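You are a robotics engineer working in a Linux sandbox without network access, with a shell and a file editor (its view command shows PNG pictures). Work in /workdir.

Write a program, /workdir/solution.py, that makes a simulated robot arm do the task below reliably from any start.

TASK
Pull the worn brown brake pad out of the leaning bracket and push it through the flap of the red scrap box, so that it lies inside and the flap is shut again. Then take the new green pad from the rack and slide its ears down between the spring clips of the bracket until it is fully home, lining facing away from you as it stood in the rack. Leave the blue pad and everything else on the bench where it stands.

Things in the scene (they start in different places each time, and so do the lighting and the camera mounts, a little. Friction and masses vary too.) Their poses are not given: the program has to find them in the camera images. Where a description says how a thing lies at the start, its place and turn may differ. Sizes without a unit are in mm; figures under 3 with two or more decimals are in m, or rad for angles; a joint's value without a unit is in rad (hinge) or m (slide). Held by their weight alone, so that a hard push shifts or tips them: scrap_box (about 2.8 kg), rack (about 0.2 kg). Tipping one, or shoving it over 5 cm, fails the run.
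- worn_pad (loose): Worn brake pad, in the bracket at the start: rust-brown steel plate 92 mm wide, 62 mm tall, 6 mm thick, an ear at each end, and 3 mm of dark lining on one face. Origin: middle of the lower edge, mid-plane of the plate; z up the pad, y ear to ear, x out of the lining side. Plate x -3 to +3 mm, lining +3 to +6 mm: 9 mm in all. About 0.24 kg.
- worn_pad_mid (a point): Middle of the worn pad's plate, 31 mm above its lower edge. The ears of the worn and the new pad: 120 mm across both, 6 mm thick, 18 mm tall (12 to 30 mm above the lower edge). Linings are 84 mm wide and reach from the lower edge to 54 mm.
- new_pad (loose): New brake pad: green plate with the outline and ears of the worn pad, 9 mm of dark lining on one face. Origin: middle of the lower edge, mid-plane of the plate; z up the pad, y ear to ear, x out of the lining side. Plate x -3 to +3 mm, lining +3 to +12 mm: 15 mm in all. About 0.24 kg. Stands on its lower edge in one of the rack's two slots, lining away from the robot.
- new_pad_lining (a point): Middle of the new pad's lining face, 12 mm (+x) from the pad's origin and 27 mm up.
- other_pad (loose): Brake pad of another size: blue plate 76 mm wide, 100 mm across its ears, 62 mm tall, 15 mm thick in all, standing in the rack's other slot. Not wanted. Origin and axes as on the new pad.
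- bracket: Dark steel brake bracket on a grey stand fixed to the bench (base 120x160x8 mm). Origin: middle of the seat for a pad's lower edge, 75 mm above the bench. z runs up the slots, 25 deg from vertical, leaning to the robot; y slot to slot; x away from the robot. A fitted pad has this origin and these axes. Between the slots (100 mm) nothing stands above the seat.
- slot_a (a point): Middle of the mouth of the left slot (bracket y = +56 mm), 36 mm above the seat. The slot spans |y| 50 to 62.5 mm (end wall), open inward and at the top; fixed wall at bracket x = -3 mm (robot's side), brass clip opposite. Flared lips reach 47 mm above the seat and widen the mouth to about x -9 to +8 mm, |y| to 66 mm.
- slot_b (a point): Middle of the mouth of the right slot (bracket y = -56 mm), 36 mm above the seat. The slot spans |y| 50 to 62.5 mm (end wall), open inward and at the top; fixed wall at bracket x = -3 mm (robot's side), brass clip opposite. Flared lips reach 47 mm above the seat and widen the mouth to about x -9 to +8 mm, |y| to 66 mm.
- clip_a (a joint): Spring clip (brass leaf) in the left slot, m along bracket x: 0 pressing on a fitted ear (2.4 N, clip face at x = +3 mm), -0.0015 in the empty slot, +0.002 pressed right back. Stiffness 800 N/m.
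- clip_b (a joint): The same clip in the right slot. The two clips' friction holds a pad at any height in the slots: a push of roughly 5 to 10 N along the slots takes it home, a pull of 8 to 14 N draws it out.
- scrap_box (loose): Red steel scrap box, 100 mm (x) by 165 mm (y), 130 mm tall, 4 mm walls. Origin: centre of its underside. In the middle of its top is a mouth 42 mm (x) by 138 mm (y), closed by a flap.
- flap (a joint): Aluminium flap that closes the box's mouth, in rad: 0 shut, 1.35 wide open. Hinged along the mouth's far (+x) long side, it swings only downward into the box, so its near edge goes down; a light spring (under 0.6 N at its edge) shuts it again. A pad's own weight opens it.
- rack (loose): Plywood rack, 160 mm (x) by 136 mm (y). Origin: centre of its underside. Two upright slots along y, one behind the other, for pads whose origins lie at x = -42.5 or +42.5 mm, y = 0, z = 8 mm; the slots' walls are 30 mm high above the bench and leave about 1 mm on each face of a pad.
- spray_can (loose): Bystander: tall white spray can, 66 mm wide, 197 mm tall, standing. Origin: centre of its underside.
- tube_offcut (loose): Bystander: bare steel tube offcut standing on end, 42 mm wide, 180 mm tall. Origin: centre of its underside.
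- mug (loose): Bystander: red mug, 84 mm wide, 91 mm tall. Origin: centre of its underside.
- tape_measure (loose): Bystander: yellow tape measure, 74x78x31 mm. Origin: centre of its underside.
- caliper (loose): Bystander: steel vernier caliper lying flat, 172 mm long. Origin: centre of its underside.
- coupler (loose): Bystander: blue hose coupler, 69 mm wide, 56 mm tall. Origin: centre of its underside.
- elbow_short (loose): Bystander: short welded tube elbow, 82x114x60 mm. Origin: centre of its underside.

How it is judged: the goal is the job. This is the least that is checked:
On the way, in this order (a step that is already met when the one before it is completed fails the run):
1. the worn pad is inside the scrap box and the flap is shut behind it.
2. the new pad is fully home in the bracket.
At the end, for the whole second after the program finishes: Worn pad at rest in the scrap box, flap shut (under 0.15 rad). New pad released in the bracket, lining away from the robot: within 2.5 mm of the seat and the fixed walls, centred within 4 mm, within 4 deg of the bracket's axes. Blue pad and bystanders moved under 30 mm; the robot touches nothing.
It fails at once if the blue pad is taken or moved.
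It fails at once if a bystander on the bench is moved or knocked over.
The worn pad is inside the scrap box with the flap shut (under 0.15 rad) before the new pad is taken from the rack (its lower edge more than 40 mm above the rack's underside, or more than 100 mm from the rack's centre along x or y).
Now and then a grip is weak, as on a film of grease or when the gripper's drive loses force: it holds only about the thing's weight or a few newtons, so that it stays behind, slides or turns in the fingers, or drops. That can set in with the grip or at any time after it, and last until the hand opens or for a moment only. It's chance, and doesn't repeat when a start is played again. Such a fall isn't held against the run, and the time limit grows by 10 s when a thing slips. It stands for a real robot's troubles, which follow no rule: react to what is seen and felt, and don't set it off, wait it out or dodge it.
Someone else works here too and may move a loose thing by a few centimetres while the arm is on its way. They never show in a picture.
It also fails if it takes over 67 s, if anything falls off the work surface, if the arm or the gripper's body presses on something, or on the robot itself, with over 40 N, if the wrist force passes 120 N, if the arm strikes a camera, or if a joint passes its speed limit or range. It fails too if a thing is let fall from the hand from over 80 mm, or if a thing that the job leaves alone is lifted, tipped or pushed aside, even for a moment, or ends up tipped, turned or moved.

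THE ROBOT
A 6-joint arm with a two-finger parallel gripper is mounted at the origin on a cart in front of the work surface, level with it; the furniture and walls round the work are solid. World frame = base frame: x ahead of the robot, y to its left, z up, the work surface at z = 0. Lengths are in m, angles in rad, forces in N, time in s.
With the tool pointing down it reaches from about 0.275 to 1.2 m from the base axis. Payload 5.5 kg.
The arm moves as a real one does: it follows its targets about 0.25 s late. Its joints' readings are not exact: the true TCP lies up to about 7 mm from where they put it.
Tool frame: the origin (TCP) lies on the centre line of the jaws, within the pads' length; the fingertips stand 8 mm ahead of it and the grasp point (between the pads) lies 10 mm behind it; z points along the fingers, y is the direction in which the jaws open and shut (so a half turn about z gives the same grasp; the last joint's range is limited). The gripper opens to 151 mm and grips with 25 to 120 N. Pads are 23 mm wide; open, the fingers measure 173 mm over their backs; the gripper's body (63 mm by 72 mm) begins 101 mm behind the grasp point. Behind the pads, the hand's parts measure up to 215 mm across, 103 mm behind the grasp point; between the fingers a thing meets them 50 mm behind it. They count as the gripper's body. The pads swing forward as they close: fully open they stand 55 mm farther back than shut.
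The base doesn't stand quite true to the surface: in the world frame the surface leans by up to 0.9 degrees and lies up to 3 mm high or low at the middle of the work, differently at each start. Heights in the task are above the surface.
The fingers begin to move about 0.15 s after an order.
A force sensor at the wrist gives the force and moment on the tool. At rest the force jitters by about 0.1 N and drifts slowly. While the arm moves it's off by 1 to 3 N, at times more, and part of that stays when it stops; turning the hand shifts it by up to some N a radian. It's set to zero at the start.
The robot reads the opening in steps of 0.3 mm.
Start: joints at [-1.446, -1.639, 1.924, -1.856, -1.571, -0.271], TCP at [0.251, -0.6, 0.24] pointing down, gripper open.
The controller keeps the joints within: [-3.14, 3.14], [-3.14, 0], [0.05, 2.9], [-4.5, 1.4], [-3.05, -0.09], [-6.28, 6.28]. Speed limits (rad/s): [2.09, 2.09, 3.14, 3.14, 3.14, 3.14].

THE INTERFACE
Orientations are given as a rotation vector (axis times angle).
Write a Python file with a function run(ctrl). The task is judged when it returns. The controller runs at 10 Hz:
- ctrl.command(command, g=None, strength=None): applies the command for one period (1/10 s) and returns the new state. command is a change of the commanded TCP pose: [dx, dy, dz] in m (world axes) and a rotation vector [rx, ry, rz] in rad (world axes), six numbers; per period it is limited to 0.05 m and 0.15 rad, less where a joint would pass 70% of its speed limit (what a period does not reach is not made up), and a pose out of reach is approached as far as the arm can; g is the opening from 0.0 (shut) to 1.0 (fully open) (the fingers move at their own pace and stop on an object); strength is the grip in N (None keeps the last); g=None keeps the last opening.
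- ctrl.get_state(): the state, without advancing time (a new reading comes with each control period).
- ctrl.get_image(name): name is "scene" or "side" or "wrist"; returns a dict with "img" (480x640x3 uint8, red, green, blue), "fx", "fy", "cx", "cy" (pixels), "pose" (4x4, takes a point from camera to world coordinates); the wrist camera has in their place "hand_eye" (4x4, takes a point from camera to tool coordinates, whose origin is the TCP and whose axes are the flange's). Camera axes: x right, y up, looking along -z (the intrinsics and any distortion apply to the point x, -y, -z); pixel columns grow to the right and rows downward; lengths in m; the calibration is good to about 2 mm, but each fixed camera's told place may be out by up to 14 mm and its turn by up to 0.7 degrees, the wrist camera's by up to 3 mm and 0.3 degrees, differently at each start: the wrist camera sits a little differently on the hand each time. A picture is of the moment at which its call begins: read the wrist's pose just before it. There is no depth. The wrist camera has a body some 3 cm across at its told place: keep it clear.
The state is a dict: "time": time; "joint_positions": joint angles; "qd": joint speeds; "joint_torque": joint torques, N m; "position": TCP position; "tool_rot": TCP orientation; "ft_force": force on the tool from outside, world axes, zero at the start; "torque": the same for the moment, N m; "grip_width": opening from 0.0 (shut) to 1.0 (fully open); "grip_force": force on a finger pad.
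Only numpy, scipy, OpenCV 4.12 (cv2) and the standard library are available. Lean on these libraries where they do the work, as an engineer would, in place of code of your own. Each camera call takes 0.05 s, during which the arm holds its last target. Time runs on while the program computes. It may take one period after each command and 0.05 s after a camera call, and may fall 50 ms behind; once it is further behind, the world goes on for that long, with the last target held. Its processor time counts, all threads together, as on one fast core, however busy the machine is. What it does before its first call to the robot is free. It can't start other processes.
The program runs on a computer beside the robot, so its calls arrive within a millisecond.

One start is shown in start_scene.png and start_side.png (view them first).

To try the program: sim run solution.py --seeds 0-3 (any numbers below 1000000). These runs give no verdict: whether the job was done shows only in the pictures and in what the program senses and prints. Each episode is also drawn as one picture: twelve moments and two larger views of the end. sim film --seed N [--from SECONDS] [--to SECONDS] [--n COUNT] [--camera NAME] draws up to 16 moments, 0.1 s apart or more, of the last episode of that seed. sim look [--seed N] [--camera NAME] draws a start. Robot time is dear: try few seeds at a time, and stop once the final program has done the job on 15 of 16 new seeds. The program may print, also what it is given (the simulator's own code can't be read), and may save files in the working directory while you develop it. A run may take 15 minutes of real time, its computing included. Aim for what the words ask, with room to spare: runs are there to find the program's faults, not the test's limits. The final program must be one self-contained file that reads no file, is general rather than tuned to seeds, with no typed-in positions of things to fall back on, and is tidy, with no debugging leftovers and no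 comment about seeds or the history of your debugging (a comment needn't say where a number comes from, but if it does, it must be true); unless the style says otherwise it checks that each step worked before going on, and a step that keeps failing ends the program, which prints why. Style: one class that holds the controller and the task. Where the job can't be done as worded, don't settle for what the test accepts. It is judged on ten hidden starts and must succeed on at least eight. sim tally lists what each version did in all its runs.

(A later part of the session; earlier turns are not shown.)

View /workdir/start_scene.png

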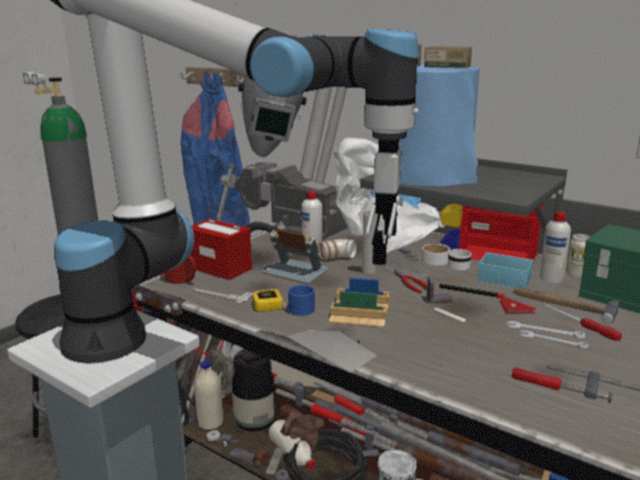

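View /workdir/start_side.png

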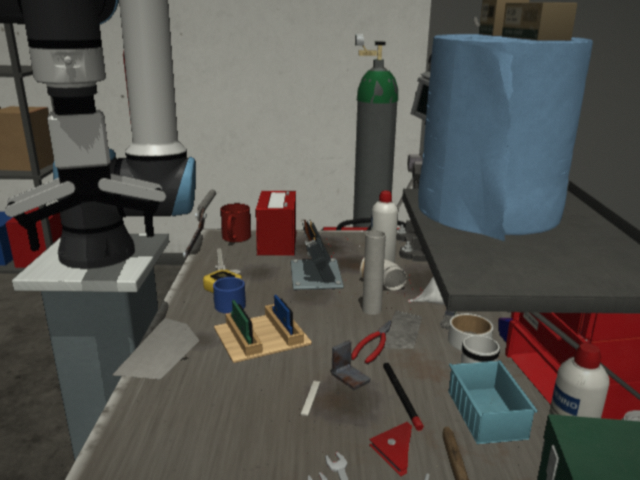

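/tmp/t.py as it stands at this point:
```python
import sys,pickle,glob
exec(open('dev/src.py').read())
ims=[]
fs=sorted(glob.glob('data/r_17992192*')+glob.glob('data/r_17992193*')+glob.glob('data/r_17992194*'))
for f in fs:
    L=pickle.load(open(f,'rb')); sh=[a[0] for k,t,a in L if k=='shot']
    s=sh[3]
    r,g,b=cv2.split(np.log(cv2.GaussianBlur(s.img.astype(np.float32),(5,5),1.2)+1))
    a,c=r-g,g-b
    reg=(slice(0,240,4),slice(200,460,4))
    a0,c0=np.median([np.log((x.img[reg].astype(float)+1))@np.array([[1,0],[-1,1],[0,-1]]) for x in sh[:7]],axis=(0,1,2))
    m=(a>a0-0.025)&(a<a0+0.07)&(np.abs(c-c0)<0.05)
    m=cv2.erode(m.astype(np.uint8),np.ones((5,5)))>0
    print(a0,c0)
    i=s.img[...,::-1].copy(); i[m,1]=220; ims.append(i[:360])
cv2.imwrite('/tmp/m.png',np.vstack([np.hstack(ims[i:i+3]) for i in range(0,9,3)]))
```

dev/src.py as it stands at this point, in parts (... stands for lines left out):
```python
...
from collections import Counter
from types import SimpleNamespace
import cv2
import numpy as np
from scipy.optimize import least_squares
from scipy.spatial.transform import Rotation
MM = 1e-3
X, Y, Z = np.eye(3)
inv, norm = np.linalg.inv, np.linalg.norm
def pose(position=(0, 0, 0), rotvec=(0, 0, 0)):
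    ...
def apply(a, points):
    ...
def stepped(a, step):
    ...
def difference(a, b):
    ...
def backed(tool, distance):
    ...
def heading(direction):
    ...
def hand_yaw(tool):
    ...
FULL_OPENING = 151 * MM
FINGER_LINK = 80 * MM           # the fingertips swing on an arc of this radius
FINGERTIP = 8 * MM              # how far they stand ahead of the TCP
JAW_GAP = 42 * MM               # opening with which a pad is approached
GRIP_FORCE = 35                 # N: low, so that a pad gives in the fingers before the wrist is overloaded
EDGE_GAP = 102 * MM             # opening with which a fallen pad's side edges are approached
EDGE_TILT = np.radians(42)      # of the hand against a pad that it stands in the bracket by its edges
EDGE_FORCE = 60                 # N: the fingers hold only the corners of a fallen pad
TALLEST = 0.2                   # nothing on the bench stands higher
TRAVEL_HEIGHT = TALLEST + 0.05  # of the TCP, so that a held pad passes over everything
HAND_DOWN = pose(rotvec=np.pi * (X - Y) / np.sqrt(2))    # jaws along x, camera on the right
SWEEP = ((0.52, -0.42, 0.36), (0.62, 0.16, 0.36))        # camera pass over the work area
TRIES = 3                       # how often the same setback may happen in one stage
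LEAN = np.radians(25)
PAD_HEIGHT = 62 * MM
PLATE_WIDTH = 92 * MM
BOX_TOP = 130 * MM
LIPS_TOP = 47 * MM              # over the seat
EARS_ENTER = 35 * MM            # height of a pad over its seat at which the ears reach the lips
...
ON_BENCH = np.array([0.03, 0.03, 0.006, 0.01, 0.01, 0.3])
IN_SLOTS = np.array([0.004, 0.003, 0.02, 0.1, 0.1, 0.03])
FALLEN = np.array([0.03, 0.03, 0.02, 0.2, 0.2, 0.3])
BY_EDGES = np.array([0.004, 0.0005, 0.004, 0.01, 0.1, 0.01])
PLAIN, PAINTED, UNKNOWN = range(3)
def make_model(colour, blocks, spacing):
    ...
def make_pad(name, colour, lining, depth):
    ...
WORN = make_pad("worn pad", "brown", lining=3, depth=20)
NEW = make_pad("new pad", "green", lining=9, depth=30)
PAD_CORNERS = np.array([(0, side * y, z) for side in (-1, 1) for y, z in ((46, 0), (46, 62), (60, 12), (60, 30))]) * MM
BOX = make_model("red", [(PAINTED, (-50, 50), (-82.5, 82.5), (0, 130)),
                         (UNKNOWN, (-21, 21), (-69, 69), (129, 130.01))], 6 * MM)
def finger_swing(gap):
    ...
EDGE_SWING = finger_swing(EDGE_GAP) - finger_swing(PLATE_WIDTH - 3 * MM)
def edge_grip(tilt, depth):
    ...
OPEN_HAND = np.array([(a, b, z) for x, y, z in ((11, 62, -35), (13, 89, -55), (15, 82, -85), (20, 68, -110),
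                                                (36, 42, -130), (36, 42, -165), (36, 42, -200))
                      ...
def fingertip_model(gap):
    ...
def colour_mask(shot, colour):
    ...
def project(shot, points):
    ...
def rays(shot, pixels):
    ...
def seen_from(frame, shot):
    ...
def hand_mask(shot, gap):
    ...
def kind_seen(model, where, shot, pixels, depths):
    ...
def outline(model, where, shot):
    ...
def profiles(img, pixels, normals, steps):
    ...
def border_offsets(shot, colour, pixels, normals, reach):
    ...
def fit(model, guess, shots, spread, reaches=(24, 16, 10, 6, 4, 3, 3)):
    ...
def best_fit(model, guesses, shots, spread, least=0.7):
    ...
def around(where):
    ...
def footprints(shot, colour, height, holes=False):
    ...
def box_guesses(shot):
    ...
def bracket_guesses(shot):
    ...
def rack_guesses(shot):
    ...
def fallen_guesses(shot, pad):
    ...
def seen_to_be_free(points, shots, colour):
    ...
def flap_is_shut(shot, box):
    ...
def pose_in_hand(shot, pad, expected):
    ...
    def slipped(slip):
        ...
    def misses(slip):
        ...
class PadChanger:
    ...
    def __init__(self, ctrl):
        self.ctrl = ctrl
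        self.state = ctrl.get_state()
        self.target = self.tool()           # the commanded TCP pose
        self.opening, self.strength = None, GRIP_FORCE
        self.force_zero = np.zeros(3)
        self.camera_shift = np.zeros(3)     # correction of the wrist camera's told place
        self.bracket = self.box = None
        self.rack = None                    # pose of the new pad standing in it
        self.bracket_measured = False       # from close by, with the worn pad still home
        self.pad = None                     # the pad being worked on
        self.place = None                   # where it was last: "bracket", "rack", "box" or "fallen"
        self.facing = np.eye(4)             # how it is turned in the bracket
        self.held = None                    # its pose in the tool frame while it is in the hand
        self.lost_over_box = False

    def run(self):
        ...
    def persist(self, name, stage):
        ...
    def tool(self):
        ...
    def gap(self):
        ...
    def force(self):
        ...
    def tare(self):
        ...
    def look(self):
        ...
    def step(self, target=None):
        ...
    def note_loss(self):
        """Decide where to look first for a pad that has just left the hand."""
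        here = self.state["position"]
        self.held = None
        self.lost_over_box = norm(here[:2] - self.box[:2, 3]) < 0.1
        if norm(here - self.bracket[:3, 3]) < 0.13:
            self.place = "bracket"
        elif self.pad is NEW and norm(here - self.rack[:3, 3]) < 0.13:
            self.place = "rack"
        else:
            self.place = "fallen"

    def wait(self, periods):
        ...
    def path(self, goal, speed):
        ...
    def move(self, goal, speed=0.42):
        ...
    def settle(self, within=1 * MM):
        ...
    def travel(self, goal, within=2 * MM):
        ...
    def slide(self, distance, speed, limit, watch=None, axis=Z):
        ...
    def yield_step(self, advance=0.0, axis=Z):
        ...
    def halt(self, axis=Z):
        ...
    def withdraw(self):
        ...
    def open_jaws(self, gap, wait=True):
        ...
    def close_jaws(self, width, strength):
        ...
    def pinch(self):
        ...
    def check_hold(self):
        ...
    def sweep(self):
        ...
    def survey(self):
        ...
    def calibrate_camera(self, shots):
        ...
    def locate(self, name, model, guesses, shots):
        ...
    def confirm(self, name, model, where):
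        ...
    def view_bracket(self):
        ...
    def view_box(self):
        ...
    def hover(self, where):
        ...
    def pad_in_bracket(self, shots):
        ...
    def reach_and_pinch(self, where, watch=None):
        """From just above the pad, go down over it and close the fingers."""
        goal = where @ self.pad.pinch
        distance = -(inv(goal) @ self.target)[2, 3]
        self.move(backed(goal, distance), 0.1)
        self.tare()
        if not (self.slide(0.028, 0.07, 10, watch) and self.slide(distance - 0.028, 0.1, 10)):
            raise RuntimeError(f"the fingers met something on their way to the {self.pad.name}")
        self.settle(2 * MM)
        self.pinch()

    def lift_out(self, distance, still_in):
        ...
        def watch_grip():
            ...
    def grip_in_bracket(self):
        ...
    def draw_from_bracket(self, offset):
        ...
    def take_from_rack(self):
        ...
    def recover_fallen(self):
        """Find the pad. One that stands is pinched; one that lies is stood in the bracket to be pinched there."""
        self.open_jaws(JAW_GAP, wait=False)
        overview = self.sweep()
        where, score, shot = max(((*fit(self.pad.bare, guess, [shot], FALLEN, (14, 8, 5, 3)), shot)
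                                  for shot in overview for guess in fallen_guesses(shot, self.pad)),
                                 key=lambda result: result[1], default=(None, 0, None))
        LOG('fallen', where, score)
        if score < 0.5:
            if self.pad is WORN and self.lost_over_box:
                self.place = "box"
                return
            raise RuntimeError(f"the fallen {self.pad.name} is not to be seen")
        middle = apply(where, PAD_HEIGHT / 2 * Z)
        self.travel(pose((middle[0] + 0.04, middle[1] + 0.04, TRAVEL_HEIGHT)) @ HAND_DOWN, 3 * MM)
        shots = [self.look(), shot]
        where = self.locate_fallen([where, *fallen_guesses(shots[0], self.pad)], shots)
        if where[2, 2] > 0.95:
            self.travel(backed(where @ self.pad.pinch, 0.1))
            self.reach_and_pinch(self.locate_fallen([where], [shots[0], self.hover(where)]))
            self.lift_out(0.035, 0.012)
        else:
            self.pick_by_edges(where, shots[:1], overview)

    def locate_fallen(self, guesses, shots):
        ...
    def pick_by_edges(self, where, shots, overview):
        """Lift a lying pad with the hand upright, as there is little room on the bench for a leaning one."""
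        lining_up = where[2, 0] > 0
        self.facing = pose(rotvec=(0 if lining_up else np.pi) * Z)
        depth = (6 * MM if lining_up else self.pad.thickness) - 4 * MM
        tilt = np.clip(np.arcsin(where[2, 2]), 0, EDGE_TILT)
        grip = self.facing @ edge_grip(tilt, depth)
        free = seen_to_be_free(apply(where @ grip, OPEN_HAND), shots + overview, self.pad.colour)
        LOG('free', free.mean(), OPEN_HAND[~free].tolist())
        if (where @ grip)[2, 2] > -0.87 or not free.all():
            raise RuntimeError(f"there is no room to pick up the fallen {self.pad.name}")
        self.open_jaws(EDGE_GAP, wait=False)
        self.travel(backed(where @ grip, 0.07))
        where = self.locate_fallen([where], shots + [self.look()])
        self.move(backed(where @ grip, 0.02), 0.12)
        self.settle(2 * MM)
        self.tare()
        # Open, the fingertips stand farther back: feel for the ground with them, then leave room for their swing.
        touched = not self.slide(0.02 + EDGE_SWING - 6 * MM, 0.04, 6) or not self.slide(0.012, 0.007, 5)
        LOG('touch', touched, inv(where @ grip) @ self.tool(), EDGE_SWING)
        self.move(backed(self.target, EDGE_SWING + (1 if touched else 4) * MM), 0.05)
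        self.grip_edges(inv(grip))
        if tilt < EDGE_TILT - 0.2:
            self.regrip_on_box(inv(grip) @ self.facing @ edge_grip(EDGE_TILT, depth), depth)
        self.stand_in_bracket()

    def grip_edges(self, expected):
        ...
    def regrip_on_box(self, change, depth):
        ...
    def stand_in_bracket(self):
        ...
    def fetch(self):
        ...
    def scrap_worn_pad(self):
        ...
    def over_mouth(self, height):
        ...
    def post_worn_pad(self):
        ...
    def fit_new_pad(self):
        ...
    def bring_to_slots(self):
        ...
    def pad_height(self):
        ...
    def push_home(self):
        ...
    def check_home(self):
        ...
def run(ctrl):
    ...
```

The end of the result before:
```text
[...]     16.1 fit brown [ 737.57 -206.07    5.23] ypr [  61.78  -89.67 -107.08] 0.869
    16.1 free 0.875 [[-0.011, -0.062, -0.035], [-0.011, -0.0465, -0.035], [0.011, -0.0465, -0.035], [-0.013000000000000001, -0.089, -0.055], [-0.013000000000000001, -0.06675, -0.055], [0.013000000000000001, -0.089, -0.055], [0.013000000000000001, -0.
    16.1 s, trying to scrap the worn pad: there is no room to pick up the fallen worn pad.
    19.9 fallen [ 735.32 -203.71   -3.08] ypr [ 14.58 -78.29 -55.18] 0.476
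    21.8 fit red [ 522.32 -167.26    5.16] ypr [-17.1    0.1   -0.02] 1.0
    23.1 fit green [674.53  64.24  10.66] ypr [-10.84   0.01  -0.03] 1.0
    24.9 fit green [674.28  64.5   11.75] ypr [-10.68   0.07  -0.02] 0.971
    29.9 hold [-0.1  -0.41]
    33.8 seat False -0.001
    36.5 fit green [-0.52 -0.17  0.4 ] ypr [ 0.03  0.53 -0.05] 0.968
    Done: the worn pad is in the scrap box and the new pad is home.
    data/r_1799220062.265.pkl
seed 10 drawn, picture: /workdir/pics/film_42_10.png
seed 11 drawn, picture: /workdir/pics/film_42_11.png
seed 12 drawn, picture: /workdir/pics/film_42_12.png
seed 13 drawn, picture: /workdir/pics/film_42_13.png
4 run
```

```bash
cd /workdir; cat > /tmp/t.py <<'E'
import sys,pickle,glob
exec(open('dev/src.py').read())
ims=[]
for f in ('261','267','265'):
    L=pickle.load(open(f'data/r_1799220062.{f}.pkl','rb'))
    k,t,a=[x for x in L if x[0]=='fit' and x[1]>12][0]; ims.append(a[3][0].img[...,::-1])
cv2.imwrite('/tmp/m.png',np.hstack(ims))
E
python3 /tmp/t.py
```

View /tmp/m.png

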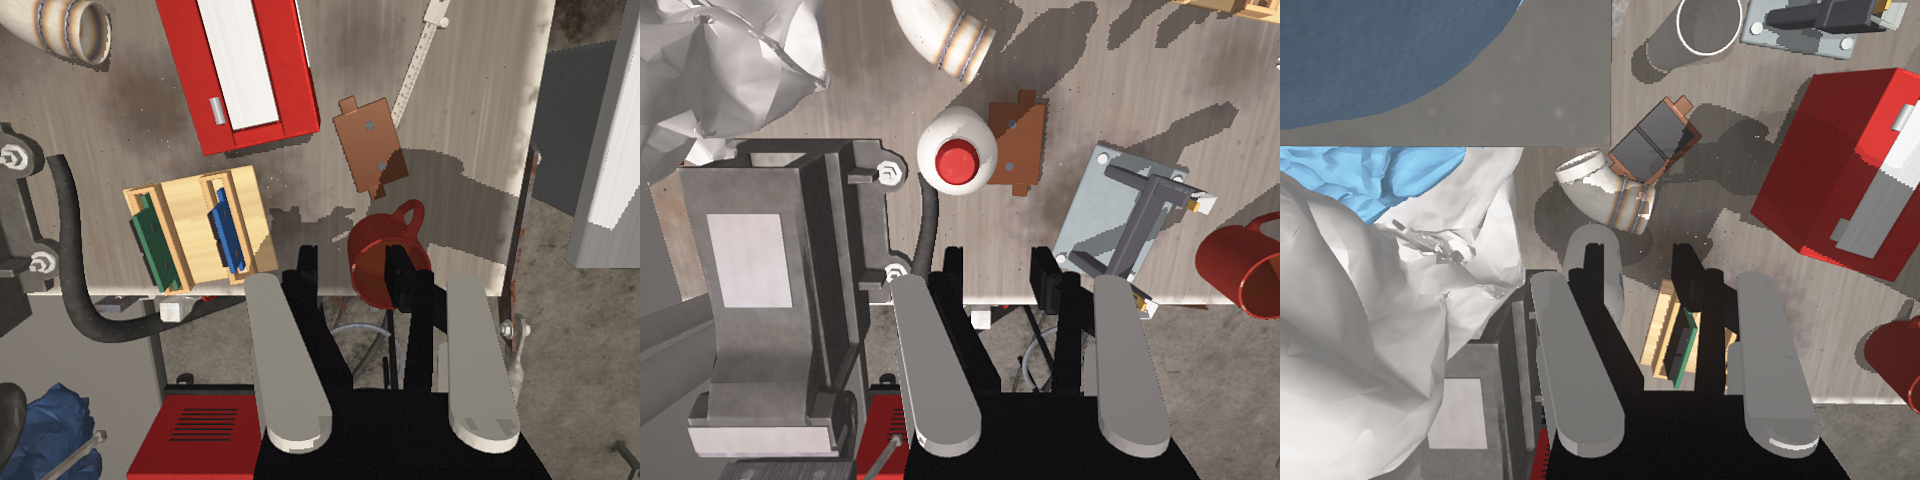

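```bash
cd /workdir; python3 - <<'E'
s=open('dev/src.py').read()
def rep(a,b):
    global s
    assert s.count(a)==1,a
    s=s.replace(a,b)
rep("self.lost_over_box = norm(here[:2] - self.box[:2, 3]) < 0.1","self.lost_over_mouth = (np.abs(apply(inv(self.box), here)[:2]) < (0.025, 0.08)).all()")
rep('''        if score < 0.5:
            if self.pad is WORN and self.lost_over_box:
                self.place = "box"
                return
            raise RuntimeError(f"the fallen {self.pad.name} is not to be seen")
''','''        if score < 0.4:
            if self.pad is WORN and self.lost_over_mouth:
                self.place = "box"
                return
            raise RuntimeError(f"the fallen {self.pad.name} is not to be seen")
        self.lost_over_mouth = False
''')
s=s.replace("lost_over_box","lost_over_mouth")
rep("self.travel(pose((middle[0] + 0.04, middle[1] + 0.04, TRAVEL_HEIGHT)) @ HAND_DOWN, 3 * MM)","self.travel(pose((middle[0] - 0.02, middle[1] + 0.04, TRAVEL_HEIGHT)) @ HAND_DOWN, 3 * MM)")
rep("OPEN_HAND[~free].tolist()","(OPEN_HAND[~free]*1e3).astype(int).tolist()")
rep('''        self.move(backed(goal, distance), 0.1)
        self.tare()
''','''        self.move(backed(goal, distance), 0.1)
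        if self.gap() < JAW_GAP - 5 * MM:
            raise RuntimeError("the fingers did not open")
        self.tare()
''')
open('dev/src.py','w').write(s)
E
cat > dev/inj2.py <<'E'

# development only: put a pad down flat on open bench instead of carrying it on
_I=dict(done=False)
_sw=PadChanger.sweep
def _sweep(self):
    r=_sw(self); _I.setdefault('shots',r); return r
PadChanger.sweep=_sweep
_lo=PadChanger.lift_out
def _l(self,*a):
    _lo(self,*a)
    if self.pad.name!=INJ_PAD or _I['done']: return
    _I['done']=True; t0=self.state['time']
    c=np.array([(x,y) for x in np.arange(.44,.66,.02) for y in np.arange(-.52,.12,.02)])
    rs=np.arange(.01,.12,.015); ring=np.array([(r*np.cos(a),r*np.sin(a)) for r in rs for a in np.arange(12)*np.pi/6])
    p=(c[:,None]+ring).reshape(-1,2); f=seen_to_be_free(np.c_[p,np.full(len(p),.02)],_I['shots'],'green').reshape(len(c),len(rs),12).all(2)
    k=np.cumprod(f,1).sum(1); b=c[k.argmax()]; rng=np.random.default_rng(int(self.box[0,3]*1e3)); side=rng.choice([-1,1]); yaw=rng.uniform(-.9,.9)
    print('drop at',b,k.max(),side,yaw)
    self.travel(pose((*b,0.012),yaw*Z)@pose(-side*.03*X,side*0.35*Y)@self.pad.pinch)
    self.opening=0.05/FULL_OPENING; h=self.held; self.held=None; self.wait(3); self.move(backed(self.target,.06)); self.wait(3); self.move(pose(.12*Z)@self.target); self.note_loss(); self.place='fallen'
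    print('injection took',self.state['time']-t0)
    raise RuntimeError('injected')
PadChanger.lift_out=_l
E
(cat dev/src.py dev/wrap.py; echo "INJ_PAD='new pad'"; cat dev/inj2.py) > dev/d.py; sim run dev/d.py --seeds 10-13 | grep -v -e survey -e 'fit red'| cut -c1-250
```

```text
seed 10: ran (23.78 s, 0.33 s of it while the program computed)
  peaks (forces smoothed over 0.04 s; joint_speed as a share of its limit): {'wrist_N': 13.12, 'joint_speed': 0.44}
  printed:
    3.3 cal [2.66 1.82 0.  ] 0.888
    5.7 fit brown [ 478.58 -345.82   77.81] ypr [-12.12 -24.96   0.01] 0.99
    7.0 fit brown [ 478.55 -346.03   79.58] ypr [-11.91 -24.72  -0.1 ] 0.962
    11.6 hold [0.56 2.28]
    18.3 fit green [673.1  110.99  11.57] ypr [10.63 -0.01  0.05] 1.0
    19.9 fit green [672.6  110.92  13.18] ypr [10.81  0.05  0.08] 1.0
    Traceback (most recent call last):
      File "/workdir/dev/d.py", line 987, in run
        try: _run(ctrl)
             ~~~~^^^^^^
      File "/workdir/dev/d.py", line 967, in run
        PadChanger(ctrl).run()
        ~~~~~~~~~~~~~~~~~~~~^^
      File "/workdir/dev/d.py", line 432, in run
        self.persist("fit the new pad", self.fit_new_pad)
        ~~~~~~~~~~~~^^^^^^^^^^^^^^^^^^^^^^^^^^^^^^^^^^^^^
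      File "/workdir/dev/d.py", line 441, in persist
        return stage()
      File "/workdir/dev/d.py", line 911, in fit_new_pad
        offset = self.fetch()
      File "/workdir/dev/d.py", line 864, in fetch
        self.take_from_rack()
        ~~~~~~~~~~~~~~~~~~~^^
      File "/workdir/dev/d.py", line 756, in take_from_rack
        self.lift_out(0.035, 0.012)
        ~~~~~~~~~~~~~^^^^^^^^^^^^^^
      File "/workdir/dev/d.py", line 1008, in _l
        p=(c[:,None]+ring).reshape(-1,2); f=seen_to_be_free(np.c_[p,np.full(len(p),.02)],_I['shots'],'green').reshape(len(c),len(rs),12).all(2)
                                            ~~~~~~~~~~~~~~~^^^^^^^^^^^^^^^^^^^^^^^^^^^^^^^^^^^^^^^^^^^^^^^^^^
      File "/workdir/dev/d.py", line 364, in seen_to_be_free
        free |= cv2.remap(bare, project(shot, points)[None].astype(np.float32), None, cv2.INTER_NEAREST)[0] > 0
                ~~~~~~~~~^^^^^^^^^^^^^^^^^^^^^^^^^^^^^^^^^^^^^^^^^^^^^^^^^^^^^^^^^^^^^^^^^^^^^^^^^^^^^^^
    cv2.error: OpenCV(4.12.0) /io/opencv/modules/imgproc/src/imgwarp.cpp:1713: error: (-215:Assertion failed) dst.cols < SHRT_MAX && dst.rows < SHRT_MAX && src.cols < SHRT_MAX && src.rows < SHRT_MAX in function 'remap'
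    
    
    data/r_1799220263.183.pkl
seed 11: ran (23.87 s, 0.33 s of it while the program computed)
  peaks (forces smoothed over 0.04 s; joint_speed as a share of its limit): {'wrist_N': 13.02, 'joint_speed': 0.39}
  printed:
    3.3 cal [ 3.45 -1.52  0.  ] 0.961
    4.8 fit brown [550.29  75.16  72.17] ypr [-16.42 -24.98   0.04] 1.0
    6.1 fit brown [550.34  74.68  75.49] ypr [-16.06 -24.7   -0.14] 1.0
    11.4 hold [-0.2   3.35]
    18.3 fit green [ 516.67 -230.07    7.24] ypr [-9.71  0.02 -0.01] 1.0
    20.0 fit green [ 517.5  -229.      4.93] ypr [-9.6  -0.01  0.01] 0.944
    Traceback (most recent call last):
      File "/workdir/dev/d.py", line 987, in run
        try: _run(ctrl)
             ~~~~^^^^^^
      File "/workdir/dev/d.py", line 967, in run
        PadChanger(ctrl).run()
        ~~~~~~~~~~~~~~~~~~~~^^
      File "/workdir/dev/d.py", line 432, in run
        self.persist("fit the new pad", self.fit_new_pad)
        ~~~~~~~~~~~~^^^^^^^^^^^^^^^^^^^^^^^^^^^^^^^^^^^^^
      File "/workdir/dev/d.py", line 441, in persist
        return stage()
      File "/workdir/dev/d.py", line 911, in fit_new_pad
        offset = self.fetch()
      File "/workdir/dev/d.py", line 864, in fetch
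        self.take_from_rack()
        ~~~~~~~~~~~~~~~~~~~^^
      File "/workdir/dev/d.py", line 756, in take_from_rack
        self.lift_out(0.035, 0.012)
        ~~~~~~~~~~~~~^^^^^^^^^^^^^^
      File "/workdir/dev/d.py", line 1008, in _l
        p=(c[:,None]+ring).reshape(-1,2); f=seen_to_be_free(np.c_[p,np.full(len(p),.02)],_I['shots'],'green').reshape(len(c),len(rs),12).all(2)
                                            ~~~~~~~~~~~~~~~^^^^^^^^^^^^^^^^^^^^^^^^^^^^^^^^^^^^^^^^^^^^^^^^^^
      File "/workdir/dev/d.py", line 364, in seen_to_be_free
        free |= cv2.remap(bare, project(shot, points)[None].astype(np.float32), None, cv2.INTER_NEAREST)[0] > 0
                ~~~~~~~~~^^^^^^^^^^^^^^^^^^^^^^^^^^^^^^^^^^^^^^^^^^^^^^^^^^^^^^^^^^^^^^^^^^^^^^^^^^^^^^^
    cv2.error: OpenCV(4.12.0) /io/opencv/modules/imgproc/src/imgwarp.cpp:1713: error: (-215:Assertion failed) dst.cols < SHRT_MAX && dst.rows < SHRT_MAX && src.cols < SHRT_MAX && src.rows < SHRT_MAX in function 'remap'
    
    
    data/r_1799220263.031.pkl
seed 12: ran (24.19 s, 0.34 s of it while the program computed)
  peaks (forces smoothed over 0.04 s; joint_speed as a share of its limit): {'wrist_N': 13.55, 'joint_speed': 0.39}
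  printed:
    3.3 cal [0.08 0.06 0.  ] 0.885
    5.6 fit brown [ 443.53 -282.19   79.06] ypr [-11.24 -25.01  -0.02] 1.0
    7.0 fit brown [ 443.61 -282.06   78.23] ypr [-10.94 -25.23  -0.17] 0.969
    11.9 hold [0.52 0.8 ]
    18.7 fit green [560.42  -9.22  10.18] ypr [18.07 -0.11 -0.04] 0.93
    20.3 fit green [560.28  -9.13  11.55] ypr [18.2  -0.29 -0.11] 0.974
    Traceback (most recent call last):
      File "/workdir/dev/d.py", line 987, in run
        try: _run(ctrl)
             ~~~~^^^^^^
      File "/workdir/dev/d.py", line 967, in run
        PadChanger(ctrl).run()
        ~~~~~~~~~~~~~~~~~~~~^^
      File "/workdir/dev/d.py", line 432, in run
        self.persist("fit the new pad", self.fit_new_pad)
        ~~~~~~~~~~~~^^^^^^^^^^^^^^^^^^^^^^^^^^^^^^^^^^^^^
      File "/workdir/dev/d.py", line 441, in persist
        return stage()
      File "/workdir/dev/d.py", line 911, in fit_new_pad
        offset = self.fetch()
      File "/workdir/dev/d.py", line 864, in fetch
        self.take_from_rack()
        ~~~~~~~~~~~~~~~~~~~^^
      File "/workdir/dev/d.py", line 756, in take_from_rack
        self.lift_out(0.035, 0.012)
        ~~~~~~~~~~~~~^^^^^^^^^^^^^^
      File "/workdir/dev/d.py", line 1008, in _l
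        p=(c[:,None]+ring).reshape(-1,2); f=seen_to_be_free(np.c_[p,np.full(len(p),.02)],_I['shots'],'green').reshape(len(c),len(rs),12).all(2)
                                            ~~~~~~~~~~~~~~~^^^^^^^^^^^^^^^^^^^^^^^^^^^^^^^^^^^^^^^^^^^^^^^^^^
      File "/workdir/dev/d.py", line 364, in seen_to_be_free
        free |= cv2.remap(bare, project(shot, points)[None].astype(np.float32), None, cv2.INTER_NEAREST)[0] > 0
                ~~~~~~~~~^^^^^^^^^^^^^^^^^^^^^^^^^^^^^^^^^^^^^^^^^^^^^^^^^^^^^^^^^^^^^^^^^^^^^^^^^^^^^^^
    cv2.error: OpenCV(4.12.0) /io/opencv/modules/imgproc/src/imgwarp.cpp:1713: error: (-215:Assertion failed) dst.cols < SHRT_MAX && dst.rows < SHRT_MAX && src.cols < SHRT_MAX && src.rows < SHRT_MAX in function 'remap'
    
    
    data/r_1799220262.994.pkl
seed 13: ran (23.52 s, 0.27 s of it while the program computed)
  peaks (forces smoothed over 0.04 s; joint_speed as a share of its limit): {'wrist_N': 12.37, 'joint_speed': 0.45}; upsets: ['scrap_box was moved 32 mm at 6.2 s']
  printed:
    3.3 cal [ 0.66 -2.02  0.  ] 0.999
    5.6 fit brown [ 561.4  -362.55   78.19] ypr [ -8.34 -24.91  -0.13] 0.99
    6.9 fit brown [ 561.31 -362.73   79.34] ypr [ -8.15 -24.66  -0.26] 0.963
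    11.1 hold [-2.56  1.59]
    17.9 fit green [674.55  64.21  10.6 ] ypr [-10.84  -0.    -0.04] 1.0
    19.7 fit green [674.27  64.5   11.74] ypr [-10.68   0.07  -0.02] 1.0
    Traceback (most recent call last):
      File "/workdir/dev/d.py", line 987, in run
        try: _run(ctrl)
             ~~~~^^^^^^
      File "/workdir/dev/d.py", line 967, in run
        PadChanger(ctrl).run()
        ~~~~~~~~~~~~~~~~~~~~^^
      File "/workdir/dev/d.py", line 432, in run
        self.persist("fit the new pad", self.fit_new_pad)
        ~~~~~~~~~~~~^^^^^^^^^^^^^^^^^^^^^^^^^^^^^^^^^^^^^
      File "/workdir/dev/d.py", line 441, in persist
        return stage()
      File "/workdir/dev/d.py", line 911, in fit_new_pad
        offset = self.fetch()
      File "/workdir/dev/d.py", line 864, in fetch
        self.take_from_rack()
        ~~~~~~~~~~~~~~~~~~~^^
      File "/workdir/dev/d.py", line 756, in take_from_rack
        self.lift_out(0.035, 0.012)
        ~~~~~~~~~~~~~^^^^^^^^^^^^^^
      File "/workdir/dev/d.py", line 1008, in _l
        p=(c[:,None]+ring).reshape(-1,2); f=seen_to_be_free(np.c_[p,np.full(len(p),.02)],_I['shots'],'green').reshape(len(c),len(rs),12).all(2)
                                            ~~~~~~~~~~~~~~~^^^^^^^^^^^^^^^^^^^^^^^^^^^^^^^^^^^^^^^^^^^^^^^^^^
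      File "/workdir/dev/d.py", line 364, in seen_to_be_free
        free |= cv2.remap(bare, project(shot, points)[None].astype(np.float32), None, cv2.INTER_NEAREST)[0] > 0
                ~~~~~~~~~^^^^^^^^^^^^^^^^^^^^^^^^^^^^^^^^^^^^^^^^^^^^^^^^^^^^^^^^^^^^^^^^^^^^^^^^^^^^^^^
    cv2.error: OpenCV(4.12.0) /io/opencv/modules/imgproc/src/imgwarp.cpp:1713: error: (-215:Assertion failed) dst.cols < SHRT_MAX && dst.rows < SHRT_MAX && src.cols < SHRT_MAX && src.rows < SHRT_MAX in function 'remap'
    
    
    data/r_1799220263.123.pkl
seed 10 drawn, picture: /workdir/pics/film_46_10.png
seed 11 drawn, picture: /workdir/pics/film_46_11.png
seed 12 drawn, picture: /workdir/pics/film_46_12.png
seed 13 drawn, picture: /workdir/pics/film_46_13.png
4 run
```

```bash
cd /workdir; sed -i 's/np.arange(.44,.66,.02) for y in np.arange(-.52,.12,.02)/np.arange(.46,.66,.025) for y in np.arange(-.5,.12,.025)/' dev/inj2.py; (cat dev/src.py dev/wrap.py; echo "INJ_PAD='new pad'"; cat dev/inj2.py) > dev/d.py; sim run dev/d.py --seeds 11,14 | grep -v -e survey -e 'fit red' -e 'fit brown'| cut -c1-250
```

```text
seed 11: stopped at 43.85 s: the program stopped with an error, or used up its computing time (43.85 s, 1.9 s of it while the program computed)
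  peaks (forces smoothed over 0.04 s; joint_speed as a share of its limit): {'wrist_N': 13.01, 'joint_speed': 0.39}
  printed:
    Traceback (most recent call last):
      File "/workdir/dev/d.py", line 992, in run
        _pk.dump(_L,open(name,'wb')); print(name)
        ~~~~~~~~^^^^^^^^^^^^^^^^^^^^
    OSError: [Errno 27] File too large
    3.3 cal [ 3.45 -1.52  0.  ] 0.961
    11.3 hold [0.8  3.35]
    18.3 fit green [ 516.67 -230.04    7.23] ypr [-9.71  0.02 -0.01] 1.0
    20.0 fit green [ 517.51 -229.03    4.92] ypr [-9.63 -0.01  0.02] 0.944
    drop at [ 0.61 -0.35] 6 -1 0.8515037324515952
    injection took 4.5
    27.1 s, trying to fit the new pad: injected.
    30.4 fallen [ 631.   -323.15    1.63] ypr [ 43.73 -88.61   4.68] 0.992
    32.6 fit green [ 630.46 -327.06    8.04] ypr [ 49.7  -81.63  -1.38] 0.857
    32.6 free 0.99 [[13, -89, -55]]
    32.6 s, trying to fit the new pad: there is no room to pick up the fallen new pad.
    35.9 fallen [ 629.84 -324.     -3.59] ypr [ 49.39 -78.75  -0.6 ] 0.996
    38.2 fit green [ 630.4  -327.4     6.19] ypr [ 55.77 -79.16  -7.44] 0.851
    38.2 free 0.979 [[13, -89, -55], [15, -82, -85]]
    38.2 s, trying to fit the new pad: there is no room to pick up the fallen new pad.
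    41.5 fallen [ 629.88 -323.93   -4.05] ypr [ 48.08 -78.86   0.66] 0.992
    43.8 fit green [ 630.41 -327.4     5.85] ypr [ 55.94 -79.18  -7.6 ] 0.865
    43.8 free 0.979 [[13, -89, -55], [15, -82, -85]]
    43.8 s, trying to fit the new pad: there is no room to pick up the fallen new pad.
    Giving up: could not fit the new pad: there is no room to pick up the fallen new pad, 3 times.
seed 14: ran (69.88 s, 0.63 s of it while the program computed)
  peaks (forces smoothed over 0.04 s; joint_speed as a share of its limit): {'wrist_N': 23.16, 'joint_speed': 0.49}
  printed:
    3.3 cal [ 1.79 -0.8   0.  ] 0.91
    11.1 hold [1.21 0.11]
    18.6 fit green [624.66 101.4    9.27] ypr [ 3.95 -0.12 -0.02] 0.969
    20.3 fit green [624.71 101.73   9.91] ypr [ 4.34 -0.31 -0.07] 0.991
    drop at [ 0.56 -0.3 ] 7 1 0.8813706344476347
    injection took 4.399999999999999
    27.3 s, trying to fit the new pad: injected.
    30.6 fallen [ 546.   -316.85   15.22] ypr [ 27.15  85.4  -22.88] 1.0
    32.8 fit green [ 546.51 -317.07   16.53] ypr [48.69 87.13 -1.94] 0.944
    32.8 free 1.0 []
    34.2 fit green [ 546.58 -316.62   18.75] ypr [-114.98   87.05 -165.71] 0.959
    37.1 touch True [-0.03 -0.18  4.72] ypr [-0.01 -0.    0.03] 0.005
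    38.6 fit green [ 44.96  -0.01 -11.32] ypr [-179.32  -87.22  179.33] 0.983
    38.6 edge [ 3.4  -0.01  0.6 ] ypr [-0.03  0.09  0.  ]
    42.0 laid [-4.67 -0.15 -0.29] ypr [-0.02  0.04 -0.  ]
    44.6 fit green [28.05 -0.02 29.26] ypr [-179.82  -44.38  179.94] 1.0
    44.6 edge [ 7.74 -0.01 -0.6 ] ypr [-0.09 -3.71  0.07]
    49.8 stood 0.012
    53.3 fit green [ 0.15  0.   11.12] ypr [-179.71   -0.38   -0.36] 1.0
    54.8 fit green [ 0.85 -0.55 11.26] ypr [-179.35    0.23    0.23] 1.0
    62.0 hold [0.73 5.15]
    62.0 slipped [ -0.09   5.33 -14.7 ]
    65.3 seat False 0.002
    68.5 fit green [ 0.85 -0.55  2.11] ypr [ 0.86 -0.16 -1.49] 0.986
    Done: the worn pad is in the scrap box and the new pad is home.
    data/r_1799220380.345.pkl
seed 11 drawn, picture: /workdir/pics/film_48_11.png
seed 14 drawn, picture: /workdir/pics/film_48_14.png
2 run
```

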